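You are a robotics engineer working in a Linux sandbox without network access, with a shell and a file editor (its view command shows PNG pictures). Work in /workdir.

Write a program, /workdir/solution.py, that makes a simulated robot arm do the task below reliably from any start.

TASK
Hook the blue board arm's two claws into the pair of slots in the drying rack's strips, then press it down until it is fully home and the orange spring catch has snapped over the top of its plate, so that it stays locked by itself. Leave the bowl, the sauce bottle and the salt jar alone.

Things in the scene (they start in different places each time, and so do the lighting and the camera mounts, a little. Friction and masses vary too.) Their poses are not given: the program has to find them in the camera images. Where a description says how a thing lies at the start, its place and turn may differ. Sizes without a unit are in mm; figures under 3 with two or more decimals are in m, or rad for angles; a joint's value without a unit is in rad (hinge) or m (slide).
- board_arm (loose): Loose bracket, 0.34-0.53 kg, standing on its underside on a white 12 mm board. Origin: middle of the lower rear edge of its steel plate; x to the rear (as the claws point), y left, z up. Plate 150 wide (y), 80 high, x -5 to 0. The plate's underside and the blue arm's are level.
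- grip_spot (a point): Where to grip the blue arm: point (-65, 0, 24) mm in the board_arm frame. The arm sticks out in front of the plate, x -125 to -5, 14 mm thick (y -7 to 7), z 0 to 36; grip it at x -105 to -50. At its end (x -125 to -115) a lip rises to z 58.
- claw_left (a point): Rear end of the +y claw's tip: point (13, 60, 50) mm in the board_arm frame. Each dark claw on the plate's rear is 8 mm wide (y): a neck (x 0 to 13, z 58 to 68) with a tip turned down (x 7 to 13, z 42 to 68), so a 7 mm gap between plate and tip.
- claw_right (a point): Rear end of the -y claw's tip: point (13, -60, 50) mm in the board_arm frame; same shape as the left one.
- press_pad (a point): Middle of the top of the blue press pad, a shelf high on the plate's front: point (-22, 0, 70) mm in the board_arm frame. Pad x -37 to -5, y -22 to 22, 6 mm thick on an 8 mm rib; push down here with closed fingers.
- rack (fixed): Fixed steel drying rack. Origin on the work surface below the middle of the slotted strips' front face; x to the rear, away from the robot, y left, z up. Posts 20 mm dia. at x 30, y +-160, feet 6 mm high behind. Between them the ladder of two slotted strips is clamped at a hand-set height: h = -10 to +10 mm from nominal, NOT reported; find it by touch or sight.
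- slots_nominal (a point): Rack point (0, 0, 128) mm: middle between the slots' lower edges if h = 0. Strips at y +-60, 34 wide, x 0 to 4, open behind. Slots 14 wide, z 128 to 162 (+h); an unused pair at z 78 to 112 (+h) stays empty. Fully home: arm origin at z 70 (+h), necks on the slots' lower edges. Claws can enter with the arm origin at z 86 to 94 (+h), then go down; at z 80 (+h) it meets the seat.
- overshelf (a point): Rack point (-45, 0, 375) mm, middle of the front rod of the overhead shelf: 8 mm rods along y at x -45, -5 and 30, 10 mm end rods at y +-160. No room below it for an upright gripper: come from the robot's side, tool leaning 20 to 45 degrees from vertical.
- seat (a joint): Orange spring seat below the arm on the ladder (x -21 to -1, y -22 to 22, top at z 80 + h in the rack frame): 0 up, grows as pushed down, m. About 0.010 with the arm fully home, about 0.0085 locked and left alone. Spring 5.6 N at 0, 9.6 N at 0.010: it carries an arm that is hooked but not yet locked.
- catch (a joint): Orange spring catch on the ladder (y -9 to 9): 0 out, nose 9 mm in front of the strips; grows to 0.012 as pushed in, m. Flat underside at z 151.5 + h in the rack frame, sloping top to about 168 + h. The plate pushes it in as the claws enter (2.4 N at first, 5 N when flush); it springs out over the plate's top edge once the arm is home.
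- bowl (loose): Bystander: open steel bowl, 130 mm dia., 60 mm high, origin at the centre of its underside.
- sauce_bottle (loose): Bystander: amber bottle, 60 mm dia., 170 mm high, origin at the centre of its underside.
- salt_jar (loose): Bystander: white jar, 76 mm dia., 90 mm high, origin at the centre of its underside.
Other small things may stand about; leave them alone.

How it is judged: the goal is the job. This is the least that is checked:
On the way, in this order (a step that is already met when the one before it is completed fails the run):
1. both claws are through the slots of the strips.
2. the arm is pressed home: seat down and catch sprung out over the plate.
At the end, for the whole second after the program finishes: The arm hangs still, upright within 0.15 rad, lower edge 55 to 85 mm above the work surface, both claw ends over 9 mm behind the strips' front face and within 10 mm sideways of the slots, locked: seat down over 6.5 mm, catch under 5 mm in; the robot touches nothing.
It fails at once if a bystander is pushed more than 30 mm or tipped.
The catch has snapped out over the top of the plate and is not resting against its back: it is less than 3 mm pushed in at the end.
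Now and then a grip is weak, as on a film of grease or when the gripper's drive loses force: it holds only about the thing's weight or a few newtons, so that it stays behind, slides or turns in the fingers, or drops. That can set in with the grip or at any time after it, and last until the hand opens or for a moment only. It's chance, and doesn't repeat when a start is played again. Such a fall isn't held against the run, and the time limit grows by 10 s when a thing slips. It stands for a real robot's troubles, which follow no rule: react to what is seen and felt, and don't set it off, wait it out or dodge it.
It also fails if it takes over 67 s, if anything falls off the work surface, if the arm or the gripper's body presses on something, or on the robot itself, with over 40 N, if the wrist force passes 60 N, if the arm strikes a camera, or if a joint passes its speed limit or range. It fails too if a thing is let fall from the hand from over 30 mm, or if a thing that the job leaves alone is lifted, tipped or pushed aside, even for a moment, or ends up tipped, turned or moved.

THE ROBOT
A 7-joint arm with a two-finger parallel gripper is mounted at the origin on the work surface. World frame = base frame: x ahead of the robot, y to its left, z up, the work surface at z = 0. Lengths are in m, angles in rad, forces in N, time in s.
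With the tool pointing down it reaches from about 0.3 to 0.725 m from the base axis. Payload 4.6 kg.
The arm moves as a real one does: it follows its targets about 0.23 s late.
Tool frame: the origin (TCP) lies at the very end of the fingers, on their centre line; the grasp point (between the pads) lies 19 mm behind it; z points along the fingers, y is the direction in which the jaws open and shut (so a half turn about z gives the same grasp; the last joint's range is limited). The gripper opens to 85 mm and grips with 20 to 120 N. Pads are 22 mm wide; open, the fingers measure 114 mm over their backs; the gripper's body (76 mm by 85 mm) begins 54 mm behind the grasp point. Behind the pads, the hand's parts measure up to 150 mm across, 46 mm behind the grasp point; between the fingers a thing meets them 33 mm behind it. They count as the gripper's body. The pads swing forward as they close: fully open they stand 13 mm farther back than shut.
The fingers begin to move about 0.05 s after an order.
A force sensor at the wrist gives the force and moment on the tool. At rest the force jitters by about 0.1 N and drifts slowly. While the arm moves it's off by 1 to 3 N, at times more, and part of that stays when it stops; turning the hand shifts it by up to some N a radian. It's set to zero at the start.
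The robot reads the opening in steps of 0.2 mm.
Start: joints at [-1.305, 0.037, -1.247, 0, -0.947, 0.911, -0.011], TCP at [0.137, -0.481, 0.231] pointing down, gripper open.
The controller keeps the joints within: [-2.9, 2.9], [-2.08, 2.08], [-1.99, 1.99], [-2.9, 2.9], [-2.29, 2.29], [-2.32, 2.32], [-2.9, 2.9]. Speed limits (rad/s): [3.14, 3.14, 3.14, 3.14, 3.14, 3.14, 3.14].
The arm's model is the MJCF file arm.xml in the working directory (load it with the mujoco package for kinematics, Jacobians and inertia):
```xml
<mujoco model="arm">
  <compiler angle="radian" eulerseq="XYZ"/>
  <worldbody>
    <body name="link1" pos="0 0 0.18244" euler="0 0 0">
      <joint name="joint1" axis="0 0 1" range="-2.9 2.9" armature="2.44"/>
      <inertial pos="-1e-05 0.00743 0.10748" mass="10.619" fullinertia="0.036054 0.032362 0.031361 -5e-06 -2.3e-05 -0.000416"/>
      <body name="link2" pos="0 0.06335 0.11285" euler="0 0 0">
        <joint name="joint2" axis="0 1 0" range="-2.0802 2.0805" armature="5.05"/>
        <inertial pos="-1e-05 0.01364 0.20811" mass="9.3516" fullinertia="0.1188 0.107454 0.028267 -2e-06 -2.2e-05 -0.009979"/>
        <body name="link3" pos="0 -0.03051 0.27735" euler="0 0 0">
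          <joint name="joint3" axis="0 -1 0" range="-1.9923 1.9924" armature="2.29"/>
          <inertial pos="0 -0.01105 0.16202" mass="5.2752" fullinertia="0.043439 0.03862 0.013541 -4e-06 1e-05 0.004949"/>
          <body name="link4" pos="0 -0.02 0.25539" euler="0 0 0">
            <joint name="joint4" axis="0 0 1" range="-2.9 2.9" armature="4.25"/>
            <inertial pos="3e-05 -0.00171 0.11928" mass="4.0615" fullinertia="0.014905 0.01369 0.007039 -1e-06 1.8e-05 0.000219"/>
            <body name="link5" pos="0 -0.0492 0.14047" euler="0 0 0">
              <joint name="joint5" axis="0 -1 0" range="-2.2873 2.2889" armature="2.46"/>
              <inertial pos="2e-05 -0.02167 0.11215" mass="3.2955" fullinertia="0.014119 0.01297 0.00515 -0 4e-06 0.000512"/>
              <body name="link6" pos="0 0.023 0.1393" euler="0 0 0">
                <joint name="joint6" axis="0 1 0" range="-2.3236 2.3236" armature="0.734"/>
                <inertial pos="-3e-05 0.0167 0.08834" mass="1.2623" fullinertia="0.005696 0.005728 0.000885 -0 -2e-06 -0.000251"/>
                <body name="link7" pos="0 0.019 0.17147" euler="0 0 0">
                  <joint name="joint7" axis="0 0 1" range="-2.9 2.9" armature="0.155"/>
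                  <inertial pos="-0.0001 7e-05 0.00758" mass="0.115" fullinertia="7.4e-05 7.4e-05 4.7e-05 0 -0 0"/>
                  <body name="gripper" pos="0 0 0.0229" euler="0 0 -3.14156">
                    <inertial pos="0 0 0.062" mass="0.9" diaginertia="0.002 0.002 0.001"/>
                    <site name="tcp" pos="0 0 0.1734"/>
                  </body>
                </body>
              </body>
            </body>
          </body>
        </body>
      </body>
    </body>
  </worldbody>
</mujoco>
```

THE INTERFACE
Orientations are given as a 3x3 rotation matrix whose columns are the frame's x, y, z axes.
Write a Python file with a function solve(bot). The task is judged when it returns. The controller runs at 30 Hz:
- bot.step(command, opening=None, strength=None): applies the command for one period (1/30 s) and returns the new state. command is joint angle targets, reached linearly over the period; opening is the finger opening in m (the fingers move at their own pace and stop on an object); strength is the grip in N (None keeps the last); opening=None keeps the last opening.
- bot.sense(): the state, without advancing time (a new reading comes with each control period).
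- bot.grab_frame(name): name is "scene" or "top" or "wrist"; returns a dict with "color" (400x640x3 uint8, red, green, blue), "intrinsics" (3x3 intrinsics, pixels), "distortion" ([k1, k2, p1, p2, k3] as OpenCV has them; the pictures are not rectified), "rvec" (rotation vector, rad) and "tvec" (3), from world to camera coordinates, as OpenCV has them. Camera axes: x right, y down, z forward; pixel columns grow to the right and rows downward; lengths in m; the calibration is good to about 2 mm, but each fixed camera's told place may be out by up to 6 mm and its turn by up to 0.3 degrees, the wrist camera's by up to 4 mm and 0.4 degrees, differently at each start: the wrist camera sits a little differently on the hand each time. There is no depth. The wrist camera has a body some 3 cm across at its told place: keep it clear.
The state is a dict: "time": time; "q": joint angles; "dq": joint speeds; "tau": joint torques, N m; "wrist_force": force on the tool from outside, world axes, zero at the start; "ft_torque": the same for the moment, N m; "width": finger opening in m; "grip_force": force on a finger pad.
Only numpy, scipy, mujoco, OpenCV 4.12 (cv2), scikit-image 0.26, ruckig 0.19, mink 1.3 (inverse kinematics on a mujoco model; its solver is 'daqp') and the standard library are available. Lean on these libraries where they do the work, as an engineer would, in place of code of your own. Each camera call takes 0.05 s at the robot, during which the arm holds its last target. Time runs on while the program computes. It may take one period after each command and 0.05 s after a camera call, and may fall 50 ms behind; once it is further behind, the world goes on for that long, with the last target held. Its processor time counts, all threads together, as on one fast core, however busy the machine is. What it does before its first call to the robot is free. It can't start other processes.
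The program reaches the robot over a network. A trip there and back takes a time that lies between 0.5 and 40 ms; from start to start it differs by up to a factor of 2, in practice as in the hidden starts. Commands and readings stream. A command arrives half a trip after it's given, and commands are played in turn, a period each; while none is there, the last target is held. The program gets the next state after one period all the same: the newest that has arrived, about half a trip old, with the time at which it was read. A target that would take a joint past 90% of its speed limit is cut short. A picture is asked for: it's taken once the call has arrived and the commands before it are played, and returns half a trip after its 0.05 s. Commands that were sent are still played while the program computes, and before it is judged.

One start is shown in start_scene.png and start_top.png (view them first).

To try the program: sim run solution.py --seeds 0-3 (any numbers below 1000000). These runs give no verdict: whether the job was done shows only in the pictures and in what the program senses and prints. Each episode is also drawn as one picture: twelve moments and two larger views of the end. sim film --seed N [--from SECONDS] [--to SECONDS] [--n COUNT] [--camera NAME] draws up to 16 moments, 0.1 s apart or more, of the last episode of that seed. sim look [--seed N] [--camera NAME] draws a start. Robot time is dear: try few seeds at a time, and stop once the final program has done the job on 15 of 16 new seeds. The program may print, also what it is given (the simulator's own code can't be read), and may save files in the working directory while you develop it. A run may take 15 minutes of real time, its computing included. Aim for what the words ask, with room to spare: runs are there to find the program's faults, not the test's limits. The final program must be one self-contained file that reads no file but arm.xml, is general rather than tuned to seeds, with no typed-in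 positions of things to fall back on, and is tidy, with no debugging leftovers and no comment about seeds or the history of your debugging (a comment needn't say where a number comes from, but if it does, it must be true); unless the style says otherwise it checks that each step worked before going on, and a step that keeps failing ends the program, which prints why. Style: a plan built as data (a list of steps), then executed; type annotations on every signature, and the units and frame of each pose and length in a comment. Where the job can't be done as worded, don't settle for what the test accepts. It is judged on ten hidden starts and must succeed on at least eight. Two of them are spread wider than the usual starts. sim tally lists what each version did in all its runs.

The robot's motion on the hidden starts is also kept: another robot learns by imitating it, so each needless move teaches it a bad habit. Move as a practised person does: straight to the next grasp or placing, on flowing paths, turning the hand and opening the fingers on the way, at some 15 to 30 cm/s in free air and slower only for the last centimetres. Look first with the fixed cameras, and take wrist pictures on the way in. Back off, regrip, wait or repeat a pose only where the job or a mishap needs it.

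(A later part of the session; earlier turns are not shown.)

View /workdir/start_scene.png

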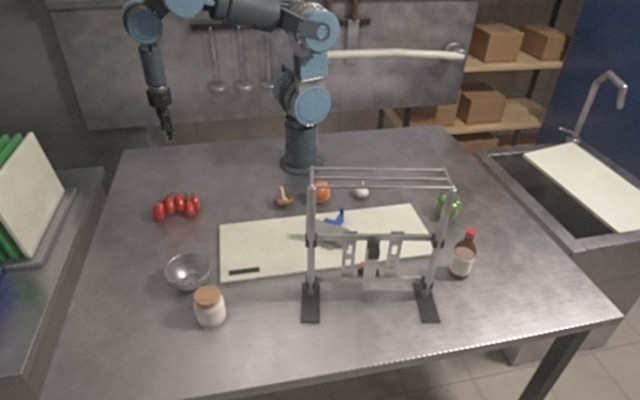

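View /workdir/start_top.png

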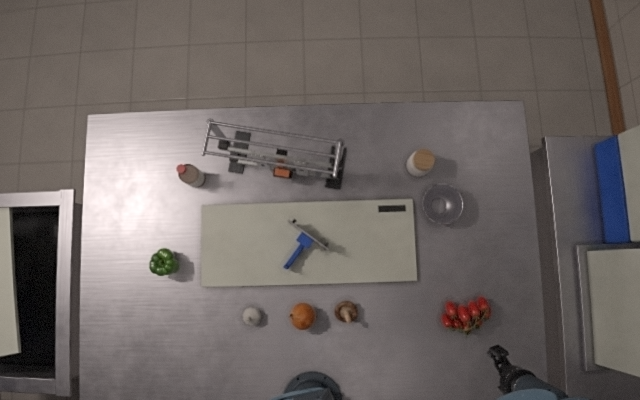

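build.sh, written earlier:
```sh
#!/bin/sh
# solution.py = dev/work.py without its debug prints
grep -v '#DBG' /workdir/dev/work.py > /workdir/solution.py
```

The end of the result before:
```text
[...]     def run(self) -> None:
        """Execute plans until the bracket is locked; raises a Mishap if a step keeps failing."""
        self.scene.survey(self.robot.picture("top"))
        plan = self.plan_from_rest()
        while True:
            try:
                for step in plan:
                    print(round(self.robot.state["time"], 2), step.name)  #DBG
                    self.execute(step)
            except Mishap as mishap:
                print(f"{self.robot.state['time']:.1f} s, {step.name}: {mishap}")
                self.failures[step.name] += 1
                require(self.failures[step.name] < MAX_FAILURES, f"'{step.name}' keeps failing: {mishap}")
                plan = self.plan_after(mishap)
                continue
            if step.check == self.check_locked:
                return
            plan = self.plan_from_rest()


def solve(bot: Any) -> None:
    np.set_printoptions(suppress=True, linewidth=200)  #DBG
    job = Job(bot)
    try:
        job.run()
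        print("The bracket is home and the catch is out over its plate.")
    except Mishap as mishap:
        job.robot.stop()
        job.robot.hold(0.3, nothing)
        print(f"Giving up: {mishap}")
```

```bash
cd /workdir && cat dev/build.sh && sed -n 1,400p dev/work.py
```

```bash
cd /workdir && sed -n 400,760p dev/work.py
```

```bash
cd /workdir && sed -n 760,1120p dev/work.py; cat dev/mk.py
```

```text
#!/bin/sh
# solution.py = dev/work.py without its debug prints
grep -v '#DBG' /workdir/dev/work.py > /workdir/solution.py
"""Hook the board arm (here: the bracket) into the drying rack and press it home.

Units are m, rad, N and s unless a comment says mm. A pose is a 4x4 matrix. Frames:
  world    the robot's base frame
  bracket  the board_arm frame of the task
  rack     the rack frame of the task; `ladder` is the same frame raised by h
  hand     origin at the grasp point, parallel to the bracket frame in the planned grasp

The top camera gives rough poses. Wrist pictures taken on the way refine them, together with the
wrist camera's mounting error, by fitting box models to image edges. The last millimetres are felt.
"""
from __future__ import annotations

import copy
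import itertools
from collections import Counter
from dataclasses import dataclass
from typing import Any, Callable, Optional, Sequence

import cv2
import mink
import mujoco
import numpy as np
import ruckig
from scipy.interpolate import BPoly
from scipy.optimize import approx_fprime
from scipy.spatial.transform import Rotation

Array = np.ndarray
MM = 1e-3
DEG = np.pi / 180
PERIOD = 1 / 30
inv = np.linalg.inv


class Mishap(Exception):
    """A step did not work."""


class Slip(Mishap):
    """The grip has not held."""


# ---------------------------------------------------------------------------- geometry

def pose(xyz: Sequence[float] = (0, 0, 0), yaw: float = 0.0, pitch: float = 0.0, roll: float = 0.0) -> Array:
    """Pose from a position (m) and turns (rad) about z, then x, then y, in its parent frame."""
    out = np.eye(4)
    out[:3, :3] = Rotation.from_euler("ZXY", [yaw, roll, pitch]).as_matrix()
    out[:3, 3] = xyz
    return out


def coords(frame: Array) -> Array:
    """x, y, z (m) and yaw, pitch, roll (rad) of a pose in its parent frame."""
    return np.r_[frame[:3, 3], Rotation.from_matrix(frame[:3, :3]).as_euler("ZXY")[[0, 2, 1]]]


def nudge(step: Array) -> Array:
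    """Pose from a position (m) and a rotation vector (rad) in its parent frame."""
    out = np.eye(4)
    out[:3, :3] = cv2.Rodrigues(np.asarray(step[3:], float))[0]
    out[:3, 3] = step[:3]
    return out


def apply(frame: Array, points: Array) -> Array:
    """Points (m) given in `frame`, expressed in that frame's parent."""
    return np.asarray(points) @ frame[:3, :3].T + frame[:3, 3]


LEAN = 24 * DEG  # tool from vertical: clears the shelf, and the palm clears the bracket's lip
TOOL_AXIS = np.array([np.sin(LEAN), 0, -np.cos(LEAN)])  # along the fingers, hand frame
TCP = pose(0.019 * TOOL_AXIS, pitch=LEAN, roll=np.pi)  # m, hand frame
GRASP = pose((-0.058, 0, 0.025))  # hand pose, m, bracket frame
END_GRASP = (-0.110, 0, 0.033)  # grasp point for a toppled bracket, m, bracket frame
MIDDLE = (-0.050, 0, 0.045)  # middle of the blue parts, m, bracket frame
ON_CLAWS = 73 * DEG  # pitch of the bracket when it has toppled onto its claws
BOARD_TOP = 0.012  # m, world z
SHELF_Z = 0.375  # m, world z
ENTRY_Z, SEAT_Z, HOME_Z = 0.090, 0.080, 0.070  # bracket origin, m, ladder frame
FLUSH_X = -0.0006  # bracket origin, m, ladder frame; the claws can go down from -0.003 to 0
OPEN, WIDE = 0.044, 0.085  # m, finger openings: round the arm, and clear of a fallen bracket
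GRIP_FORCE = 110.0  # N
MAX_FAILURES = 4  # of one step

# ---------------------------------------------------------------------------- shapes

BLUE, ORANGE, DARK, STEEL, HIDDEN = range(5)  # looks of a box; HIDDEN ones only block the view


class Shape:
    """A rigid body made of boxes, with sample points along their edges (m, body frame)."""

    def __init__(self, boxes: Sequence[tuple], last_x: float = np.inf) -> None:
        """A box is (look, x0, x1, y0, y1, z0, z1); none is sampled behind `last_x`; mm, body frame."""
        table = np.array(boxes, float)
        self.look = table[:, 0].astype(int)
        limits = np.sort(table[:, 1:].reshape(-1, 3, 2)) * MM
        self.low, self.high = limits[..., 0], limits[..., 1]
        rows, axes = [], np.eye(3)
        edges = itertools.product(range(len(table)), range(3), (0, 1), (0, 1))
        for edge, (box, along, side_a, side_b) in enumerate(edges):
            length = np.ptp(limits[box, along])
            if self.look[box] == HIDDEN or length < 5.5 * MM:
                continue
            a, b = (along + 1) % 3, (along + 2) % 3
            corner = axes[a] * limits[box, a, side_a] + axes[b] * limits[box, b, side_b]
            ends = limits[box, along] + [1.5 * MM, -1.5 * MM]
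            for at in np.linspace(*ends, int(np.clip(length / (3 * MM), 2, 16))):
                rows.append(np.r_[corner + axes[along] * at, axes[along], axes[a] * (2 * side_a - 1),
                                  axes[b] * (2 * side_b - 1), self.look[box], edge])
        rows = np.reshape(rows, (-1, 14))
        rows = rows[rows[:, 0] < last_x * MM]
        self.points, self.tangent, self.face_a, self.face_b = (rows[:, i:i + 3] for i in (0, 3, 6, 9))
        self.point_look, self.edge = rows[:, 12].astype(int), rows[:, 13].astype(int)

    def entry(self, eye: Array, points: Array) -> Array:
        """Where each ray enters each box: 0 at the eye, 1 at its point, inf for a miss (m, body frame)."""
        with np.errstate(divide="ignore", invalid="ignore"):
            slope = 1.0 / (points - eye).T[:, :, None]
            one, two = (self.low - eye).T[:, None] * slope, (self.high - eye).T[:, None] * slope
        near, far = np.minimum(one, two).max(0), np.maximum(one, two).min(0)
        return np.where((near < far) & (far > 0), near, np.inf)

    def distance(self, points: Array) -> Array:
        """Distance (m) from each point (m, body frame) to the nearest box."""
        return np.linalg.norm(points[:, None] - np.clip(points[:, None], self.low, self.high), axis=2).min(1)


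def mirrored(*boxes: tuple) -> list[tuple]:
    """The boxes and their mirror images in y."""
    return [(look, x0, x1, s * y0, s * y1, z0, z1) for look, x0, x1, y0, y1, z0, z1 in boxes for s in (1, -1)]


def fingers(opening: float) -> Shape:
    """What the fingers hide at `opening` (m); boxes in mm, tool frame."""
    half = opening / MM / 2
    return Shape(mirrored((HIDDEN, -14, 14, half - 3, half + 18, -55, 2), (HIDDEN, -23, 23, 0, 78, -90, -48)))


# mm, bracket frame: arm, lip, press pad (less its rounded rim), rib, plate, claws
BRACKET = Shape([(BLUE, -125, -5, -7, 7, 0, 36), (BLUE, -125, -115, -7, 7, 36, 58),
                 (BLUE, -36.8, -5, -21.8, 21.8, 64, 70), (BLUE, -30, -5, -4, 4, 36, 64), (STEEL, -5, 0, -75, 75, 0, 80),
                 *mirrored((DARK, 0, 13, 56, 64, 58, 68), (DARK, 7, 13, 56, 64, 42, 58))])
# mm, ladder frame: seat, catch, middle strip, seat housing, slotted strips, lower bar, clamps, posts
LADDER = Shape([(ORANGE, -21, -1, -22, 22, 71, 80), (HIDDEN, -9, 0, -9, 9, 151.5, 168),
                (HIDDEN, 0, 4, -16, 16, 30, 200), (HIDDEN, -23, 0, -28, 28, 40, 58),
                *mirrored((STEEL, 0, 4, 43, 53, 30, 200), (STEEL, 0, 4, 67, 77, 30, 200),
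                          (STEEL, 0, 4, 53, 67, 30, 78), (STEEL, 0, 4, 53, 67, 112, 128),
                          (STEEL, 0, 4, 53, 67, 162, 200), (HIDDEN, 4, 16, 0, 150, 33, 52),
                          (HIDDEN, 12, 48, 143, 177, 25, 60), (HIDDEN, 20, 40, 150, 170, 0, 375))], last_x=2)
# mm, rack frame
FEET = Shape(mirrored((DARK, -19.5, 119.5, 135.5, 184.5, 0, 6)))
# mm, rack frame: shelf, ladder and posts, which the hand must keep clear of
KEEP_OUT = Shape([(HIDDEN, -49, 40, -165, 165, 370, 380), (HIDDEN, 0, 50, -177, 177, 0, 220),
                  *mirrored((HIDDEN, 20, 40, 150, 170, 0, 380))])
# Balls round the gripper, the wrist and the wrist camera: x, y, z, radius; m, tool frame
HAND_BALLS = np.array([(0, 0, -0.09, 0.05), (0, 0, -0.15, 0.05), (0, 0, -0.21, 0.055), (0, 0, -0.25, 0.055),
                       (0, 0, -0.29, 0.06), (0, 0, -0.37, 0.09), (0.083, 0.019, -0.143, 0.03)])

# ---------------------------------------------------------------------------- pictures

EDGE_FLOOR = np.array([0.06, 0.08, 0.08, 0.035])  # least contrast that counts as an edge, by look
EDGE_TRUST = np.array([1.0, 1.0, 0.5, 0.3])  # how surely a look stands out from its background
TINTED = 0.2  # least tint that counts as a colour
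PLAN_CELL = 0.005  # m
PLAN_GRID = np.dstack(np.mgrid[0.3:1.0:PLAN_CELL, -0.55:0.55:PLAN_CELL])  # m, world x and y: the area ahead of the arm


def sample(plane: Array, pixels: Array) -> Array:
    """An image plane read at a 2-D array of pixels."""
    return cv2.remap(plane, pixels.astype(np.float32, copy=False), None, cv2.INTER_LINEAR, borderMode=cv2.BORDER_REPLICATE)


def footprint(rectangles: Sequence[tuple], yaw: float) -> Array:
    """Filter kernel that answers to rectangles (x0, x1, y0, y1; mm, body frame) turned by `yaw` (rad)."""
    radius = int(np.hypot(*np.abs(np.reshape(rectangles, (-1, 2, 2))).max((0, 2))) * MM / PLAN_CELL) + 6
    cells = np.dstack(np.mgrid[-radius:radius + 1, -radius:radius + 1]) @ pose(yaw=yaw)[:2, :2]
    inside = np.zeros(cells.shape[:2], np.float32)
    for rectangle in np.reshape(rectangles, (-1, 2, 2)) * MM / PLAN_CELL:
        depth = np.minimum(cells - rectangle[:, 0], rectangle[:, 1] - cells)
        inside = np.maximum(inside, np.clip(depth + 0.5, 0, 1).prod(2).astype(np.float32))
    return (inside - cv2.GaussianBlur(inside, (0, 0), 4)) / inside.sum()


def best_placing(views: Sequence[Array], kernels: dict[float, list[Array]]) -> Array:
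    """x, y (m, world frame) and yaw (rad) at which the kernels for that yaw best fit the plan views."""
    scores = np.array([sum(cv2.filter2D(view, -1, kernel) for view, kernel in zip(views, group))
                       for group in kernels.values()])
    turn, row, column = np.unravel_index(scores.argmax(), scores.shape)
    return np.r_[PLAN_GRID[row, column], list(kernels)[turn]]


# By yaw (rad). Rectangles in mm. Bracket frame: its blue parts. Rack frame: feet, shelf rods, seat.
BRACKET_KERNELS = {yaw: [footprint([(-125, -5, -7, 7), (-37, -5, -22, 22)], yaw)]
                   for yaw in np.arange(-120, 121, 6) * DEG}
RACK_KERNELS = {yaw: [footprint([(-20, 120, 135, 185), (-20, 120, -185, -135)], yaw),
                      footprint([(x - 4, x + 4, -160, 160) for x in (-45, -5, 30)]
                                + [(-45, 30, y - 5, y + 5) for y in (-160, 160)], yaw),
                      footprint([(-21, -1, -22, 22)], yaw)] for yaw in np.arange(-45, 46, 2.5) * DEG}


@dataclass
class Outline:
    """The samples on a shape's outline that a camera can see."""
    points: Array  # m, body frame
    normals: Array  # outward unit normals in the image
    looks: Array
    edges: Array  # which box edge each sample lies on


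class Picture:
    """A camera frame, with an image plane for each look."""

    def __init__(self, frame: dict[str, Any]) -> None:
        self.matrix, self.distortion = frame["intrinsics"], frame["distortion"]
        self.camera = inv(nudge(np.r_[frame["tvec"], frame["rvec"]]))  # told camera pose, m, world frame
        self.size = np.array(frame["color"].shape[1::-1])
        red, green, blue = cv2.split(cv2.GaussianBlur(frame["color"].astype(np.float32), (0, 0), 0.7))
        grey = (red + green + blue) / 3
        self.planes = [blue - red, 1.5 * red - blue, -grey, grey]
        self.level = cv2.blur(grey, (15, 15)) + 20

    def pixels(self, points: Array) -> Array:
        """Pixels of points given in m in the camera frame."""
        flat = points[:, :2] / np.maximum(points[:, 2:], MM)
        r2 = np.minimum((flat ** 2).sum(1, keepdims=True), 2.0)
        k1, k2, _, _, k3 = self.distortion
        return flat * (1 + r2 * (k1 + r2 * (k2 + r2 * k3))) * self.matrix[0, 0] + self.matrix[:2, 2]

    def rays(self, pixels: Array) -> Array:
        """Points at a depth of 1 m, camera frame, seen at `pixels`."""
        flat = cv2.undistortPoints(np.asarray(pixels, float).reshape(-1, 1, 2), self.matrix, self.distortion)[:, 0]
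        return np.c_[flat, np.ones(len(flat))]

    def on_plane(self, pixels: Array, height: float) -> Array:
        """World points (m) seen at `pixels` on the level plane at world z = `height` (m)."""
        rays, eye = self.rays(pixels) @ self.camera[:3, :3].T, self.camera[:3, 3]
        return eye + rays * (height - eye[2]) / rays[:, 2:]

    def tint(self, look: int) -> Array:
        """How BLUE or ORANGE each pixel is compared with the picture as a whole: about 0 for grey."""
        tint = (self.planes[BLUE] if look == BLUE else -self.planes[BLUE]) / (self.planes[STEEL] + 20)
        return tint - np.median(tint[::8, ::8])

    def plan_view(self, plane: Array, height: float) -> Array:
        """An image plane resampled on PLAN_GRID, for things at world z = `height` (m)."""
        points = np.c_[PLAN_GRID.reshape(-1, 2), np.full(PLAN_GRID[..., 0].size, height)]
        pixels = self.pixels(apply(inv(self.camera), points)).reshape(PLAN_GRID.shape)
        return sample(plane, pixels)

    def outline(self, shape: Shape, frame: Array, others: Sequence[tuple[Shape, Array]] = ()) -> Outline:
        """Outline of `shape` at `frame` that `others` leave in view; poses in m in the camera frame."""
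        eye = inv(frame)[:3, 3]
        sight, seen = shape.points - eye, apply(frame, shape.points)
        pixels = self.pixels(seen)
        on_rim = (sight * shape.face_a).sum(1) * (sight * shape.face_b).sum(1) < 0
        index = np.flatnonzero(on_rim & (seen[:, 2] > 0.03) & ((pixels > 4) & (pixels < self.size - 5)).all(1))
        points, sight, looks, pixels = shape.points[index], sight[index], shape.point_look[index], pixels[index]
        pixel = np.linalg.norm(sight, axis=1, keepdims=True) / self.matrix[0, 0]  # m
        outward = np.cross(sight, shape.tangent[index])
        outward *= np.sign((outward * (shape.face_a + shape.face_b)[index]).sum(1, keepdims=True))
        outward *= pixel / np.linalg.norm(outward, axis=1, keepdims=True)
        entry = shape.entry(eye, points + 1.5 * outward)
        keep = ~((entry < 0.995) | (np.isfinite(entry) & (shape.look == looks[:, None]))).any(1)
        for (other, other_frame), margin in itertools.product(others, (-4, 4)):
            to_other = inv(other_frame) @ frame
            keep &= ~(other.entry(apply(to_other, eye), apply(to_other, points + margin * outward)) < 1).any(1)
        run = self.pixels(apply(frame, points + shape.tangent[index] * pixel)) - pixels
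        length = np.linalg.norm(run, axis=1, keepdims=True) + 1e-9
        normals = run[:, ::-1] * [1, -1] / length
        normals *= np.sign((normals * (self.pixels(apply(frame, points + outward)) - pixels)).sum(1, keepdims=True))
        keep &= length[:, 0] > 0.25
        return Outline(points[keep], normals[keep], looks[keep], shape.edge[index][keep])

    def contrast(self, line: Outline, pixels: Array, reach: int) -> Array:
        """Edge strength at -reach..reach pixels along each normal, in units of the look's floor."""
        out = np.zeros((len(pixels), 2 * reach + 1))
        across = pixels[:, None] + np.arange(-reach - 1, reach + 2)[:, None] * line.normals[:, None]
        along = line.normals[:, None, ::-1] * [1, -1]
        for look in np.unique(line.looks):
            rows = line.looks == look
            profile = sum(sample(self.planes[look], across[rows] + side * along[rows]) for side in (-1, 0, 1)) / 3
            drop = (profile[:, :-2] - profile[:, 2:]) / sample(self.level, across[rows, 1:-1]) / EDGE_FLOOR[look]
            out[rows] = np.abs(drop) if look == STEEL else drop
        return out

    def nearest_edges(self, line: Outline, pixels: Array, reach: int) -> tuple[Array, Array]:
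        """The image edge within `reach` pixels along each normal, and whether there is one."""
        strength = self.contrast(line, pixels, reach + 1)
        middle = strength[:, 1:-1]
        peaks = (middle >= strength[:, :-2]) & (middle > strength[:, 2:]) & (middle > 1)
        best = np.argmax(peaks * middle * np.exp(-(np.arange(-reach, reach + 1) / reach) ** 2), axis=1)
        rows = np.arange(len(best))
        before, at, after = (strength[rows, best + i] for i in range(3))
        found = peaks[rows, best]
        offset = best - reach + found * 0.5 * (before - after) / np.minimum(before - 2 * at + after, -1e-6)
        return pixels + line.normals * offset[:, None], found

    def best_shift(self, line: Outline, pixels: Array, reach: int) -> tuple[Array, float]:
        """The image shift, up to `reach` pixels, that best lays the outline on edges, and its score, 0 to 1."""
        if len(pixels) == 0:
            return np.zeros(2), 0.0
        stride = 1 + reach // 12
        steps = np.arange(-reach, reach + 1, stride, dtype=np.float32)
        shifts = np.stack(np.meshgrid(steps, steps), -1).reshape(-1, 2)
        scores = np.zeros(len(shifts))
        for look in np.unique(line.looks):
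            rows = line.looks == look
            at = pixels[rows, None].astype(np.float32) + shifts
            across = line.normals[rows, None].astype(np.float32) * stride
            drop = (sample(self.planes[look], at - across) - sample(self.planes[look], at + across)) / sample(self.level, at)
            scores += EDGE_TRUST[look] * np.clip((abs(drop) if look == STEEL else drop) / EDGE_FLOOR[look] / 6, 0, 1).sum(0)
        return shifts[scores.argmax()], float(scores.max() / len(pixels))


def joined(lines: Sequence[Outline]) -> Outline:
    """Several outlines as one."""
    return Outline(*(np.concatenate([getattr(line, name) for line in lines])
                     for name in ("points", "normals", "looks", "edges")))


def match(picture: Picture, frame: Array, others: Sequence[tuple[Shape, Array]]) -> float:
    """How well the bracket's outline fits near `frame`, 0 to 1; poses in m in the camera frame."""
    line = picture.outline(BRACKET, frame, others)
    score = picture.best_shift(line, picture.pixels(apply(frame, line.points)), 36)[1]
    return score * min(1.0, len(line.points) / 80)


def blue_overlap(picture: Picture, frame: Array, others: Sequence[tuple[Shape, Array]]) -> float:
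    """Overlap, 0 to 1, of the blue seen with the blue of the bracket at `frame`; poses in m, camera frame."""
    columns, rows = np.mgrid[0:picture.size[0]:6, 0:picture.size[1]:6].reshape(2, -1)
    rays = picture.rays(np.c_[columns, rows])
    entry, *hiding = (shape.entry(inv(at)[:3, 3], apply(inv(at), rays)) for shape, at in [(BRACKET, frame), *others])
    depth = entry.min(1)
    expected = np.isfinite(depth) & (BRACKET.look[entry.argmin(1)] == BLUE)
    seen = picture.tint(BLUE)[rows, columns] > TINTED
    clear = np.minimum(depth, 0.16) <= np.hstack(hiding).min(1)
    return float((expected & seen & clear).sum() / max(((expected | seen) & clear).sum(), 1))


# ---------------------------------------------------------------------------- estimation

CAMERA_PART, BRACKET_PART, RACK_PART = slice(0, 7), slice(7, 13), slice(13, 17)
CAMERA_SPREAD = np.array([1.5 * MM] * 3 + [0.3 * DEG] * 3 + [0.005])  # shift, turn, relative focal length
STANDING_SPREAD = np.array([3 * MM, 3 * MM, 0.3 * MM, 0.2 * DEG, 0.2 * DEG, 4 * DEG])  # bracket frame
LOOSE_SPREAD = np.array([20 * MM] * 3 + [10 * DEG] * 3)  # bracket frame, after a fall
SLIP_SPREAD = np.array([15 * MM, 3 * MM, 15 * MM, 4 * DEG, 10 * DEG, 4 * DEG])  # bracket frame, between the pads
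CREEP_SPREAD = np.array([1 * MM, 0.05 * MM, 1 * MM, 0.05 * DEG, 0.5 * DEG, 0.05 * DEG])  # the same, held firmly
RACK_SPREAD = np.array([5 * MM, 5 * MM, 6 * MM, 2 * DEG])  # x, y, h, yaw
MATCHED = 0.45  # share of an outline that must lie on image edges
EDGE_NOISE = 0.6  # pixels, for a whole edge


class Scene:
    """Joint estimate of the wrist camera's errors, the bracket's pose and the rack's pose."""

    def __init__(self) -> None:
        self.camera_error = np.zeros(7)  # shift (m) and turn (rad) in the told camera frame, focal length
        self.bracket = np.eye(4)  # m; hand frame while held, else world frame
        self.held = False
        self.rack = np.zeros(4)  # x, y (m, world frame), h (m), yaw (rad)
        self.covariance = np.diag(np.r_[CAMERA_SPREAD, STANDING_SPREAD, RACK_SPREAD] ** 2)

    @property
    def ladder(self) -> Array:
        """Ladder pose, m, world frame."""
        return pose(self.rack[:3], self.rack[3])

    def forget(self, part: slice, spread: Array) -> None:
        """Treat a part of the estimate as known only to `spread`."""
        self.covariance[part] = self.covariance[:, part] = 0
        self.covariance[part, part] = np.diag(spread ** 2)

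    def loosen(self, part: slice, spread: Array) -> None:
        """Allow for a part of the scene having moved by about `spread`."""
        self.covariance[part, part] += np.diag(spread ** 2)

    def placed(self, change: Array, camera: Array, hand: Array) -> dict[Shape, Array]:
        """Poses in the camera frame (m) with `change` applied; told camera and hand poses in the world frame."""
        error, rack = self.camera_error + change[CAMERA_PART], self.rack + change[RACK_PART]
        view = np.diag([1 + error[6], 1 + error[6], 1, 1]) @ inv(camera @ nudge(error[:6]))
        bracket = self.bracket @ nudge(change[BRACKET_PART])
        return {BRACKET: view @ (hand @ bracket if self.held else bracket),
                LADDER: view @ nudge(np.r_[rack[:3], 0, 0, rack[3]]),
                FEET: view @ nudge(np.r_[rack[:2], 0, 0, 0, rack[3]])}

    def fit(self, picture: Picture, shapes: Sequence[Shape], search: int = 0, hand: Array = np.eye(4),
            blockers: Sequence[tuple[Shape, Array]] = (), least: float = MATCHED) -> float:
        """Update the estimate from the outlines of `shapes`, sought up to `search` pixels away.

        `hand` and the poses of `blockers` are in m in the world frame. Returns the share of the
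        outline that lies on image edges; below `least` the estimate is left as it was.
        """
        change, prior = np.zeros(17), inv(self.covariance)
        blockers = [(shape, inv(picture.camera) @ frame) for shape, frame in blockers]

        def project(trial: Array) -> Array:
            frames = self.placed(trial, picture.camera, hand)
```

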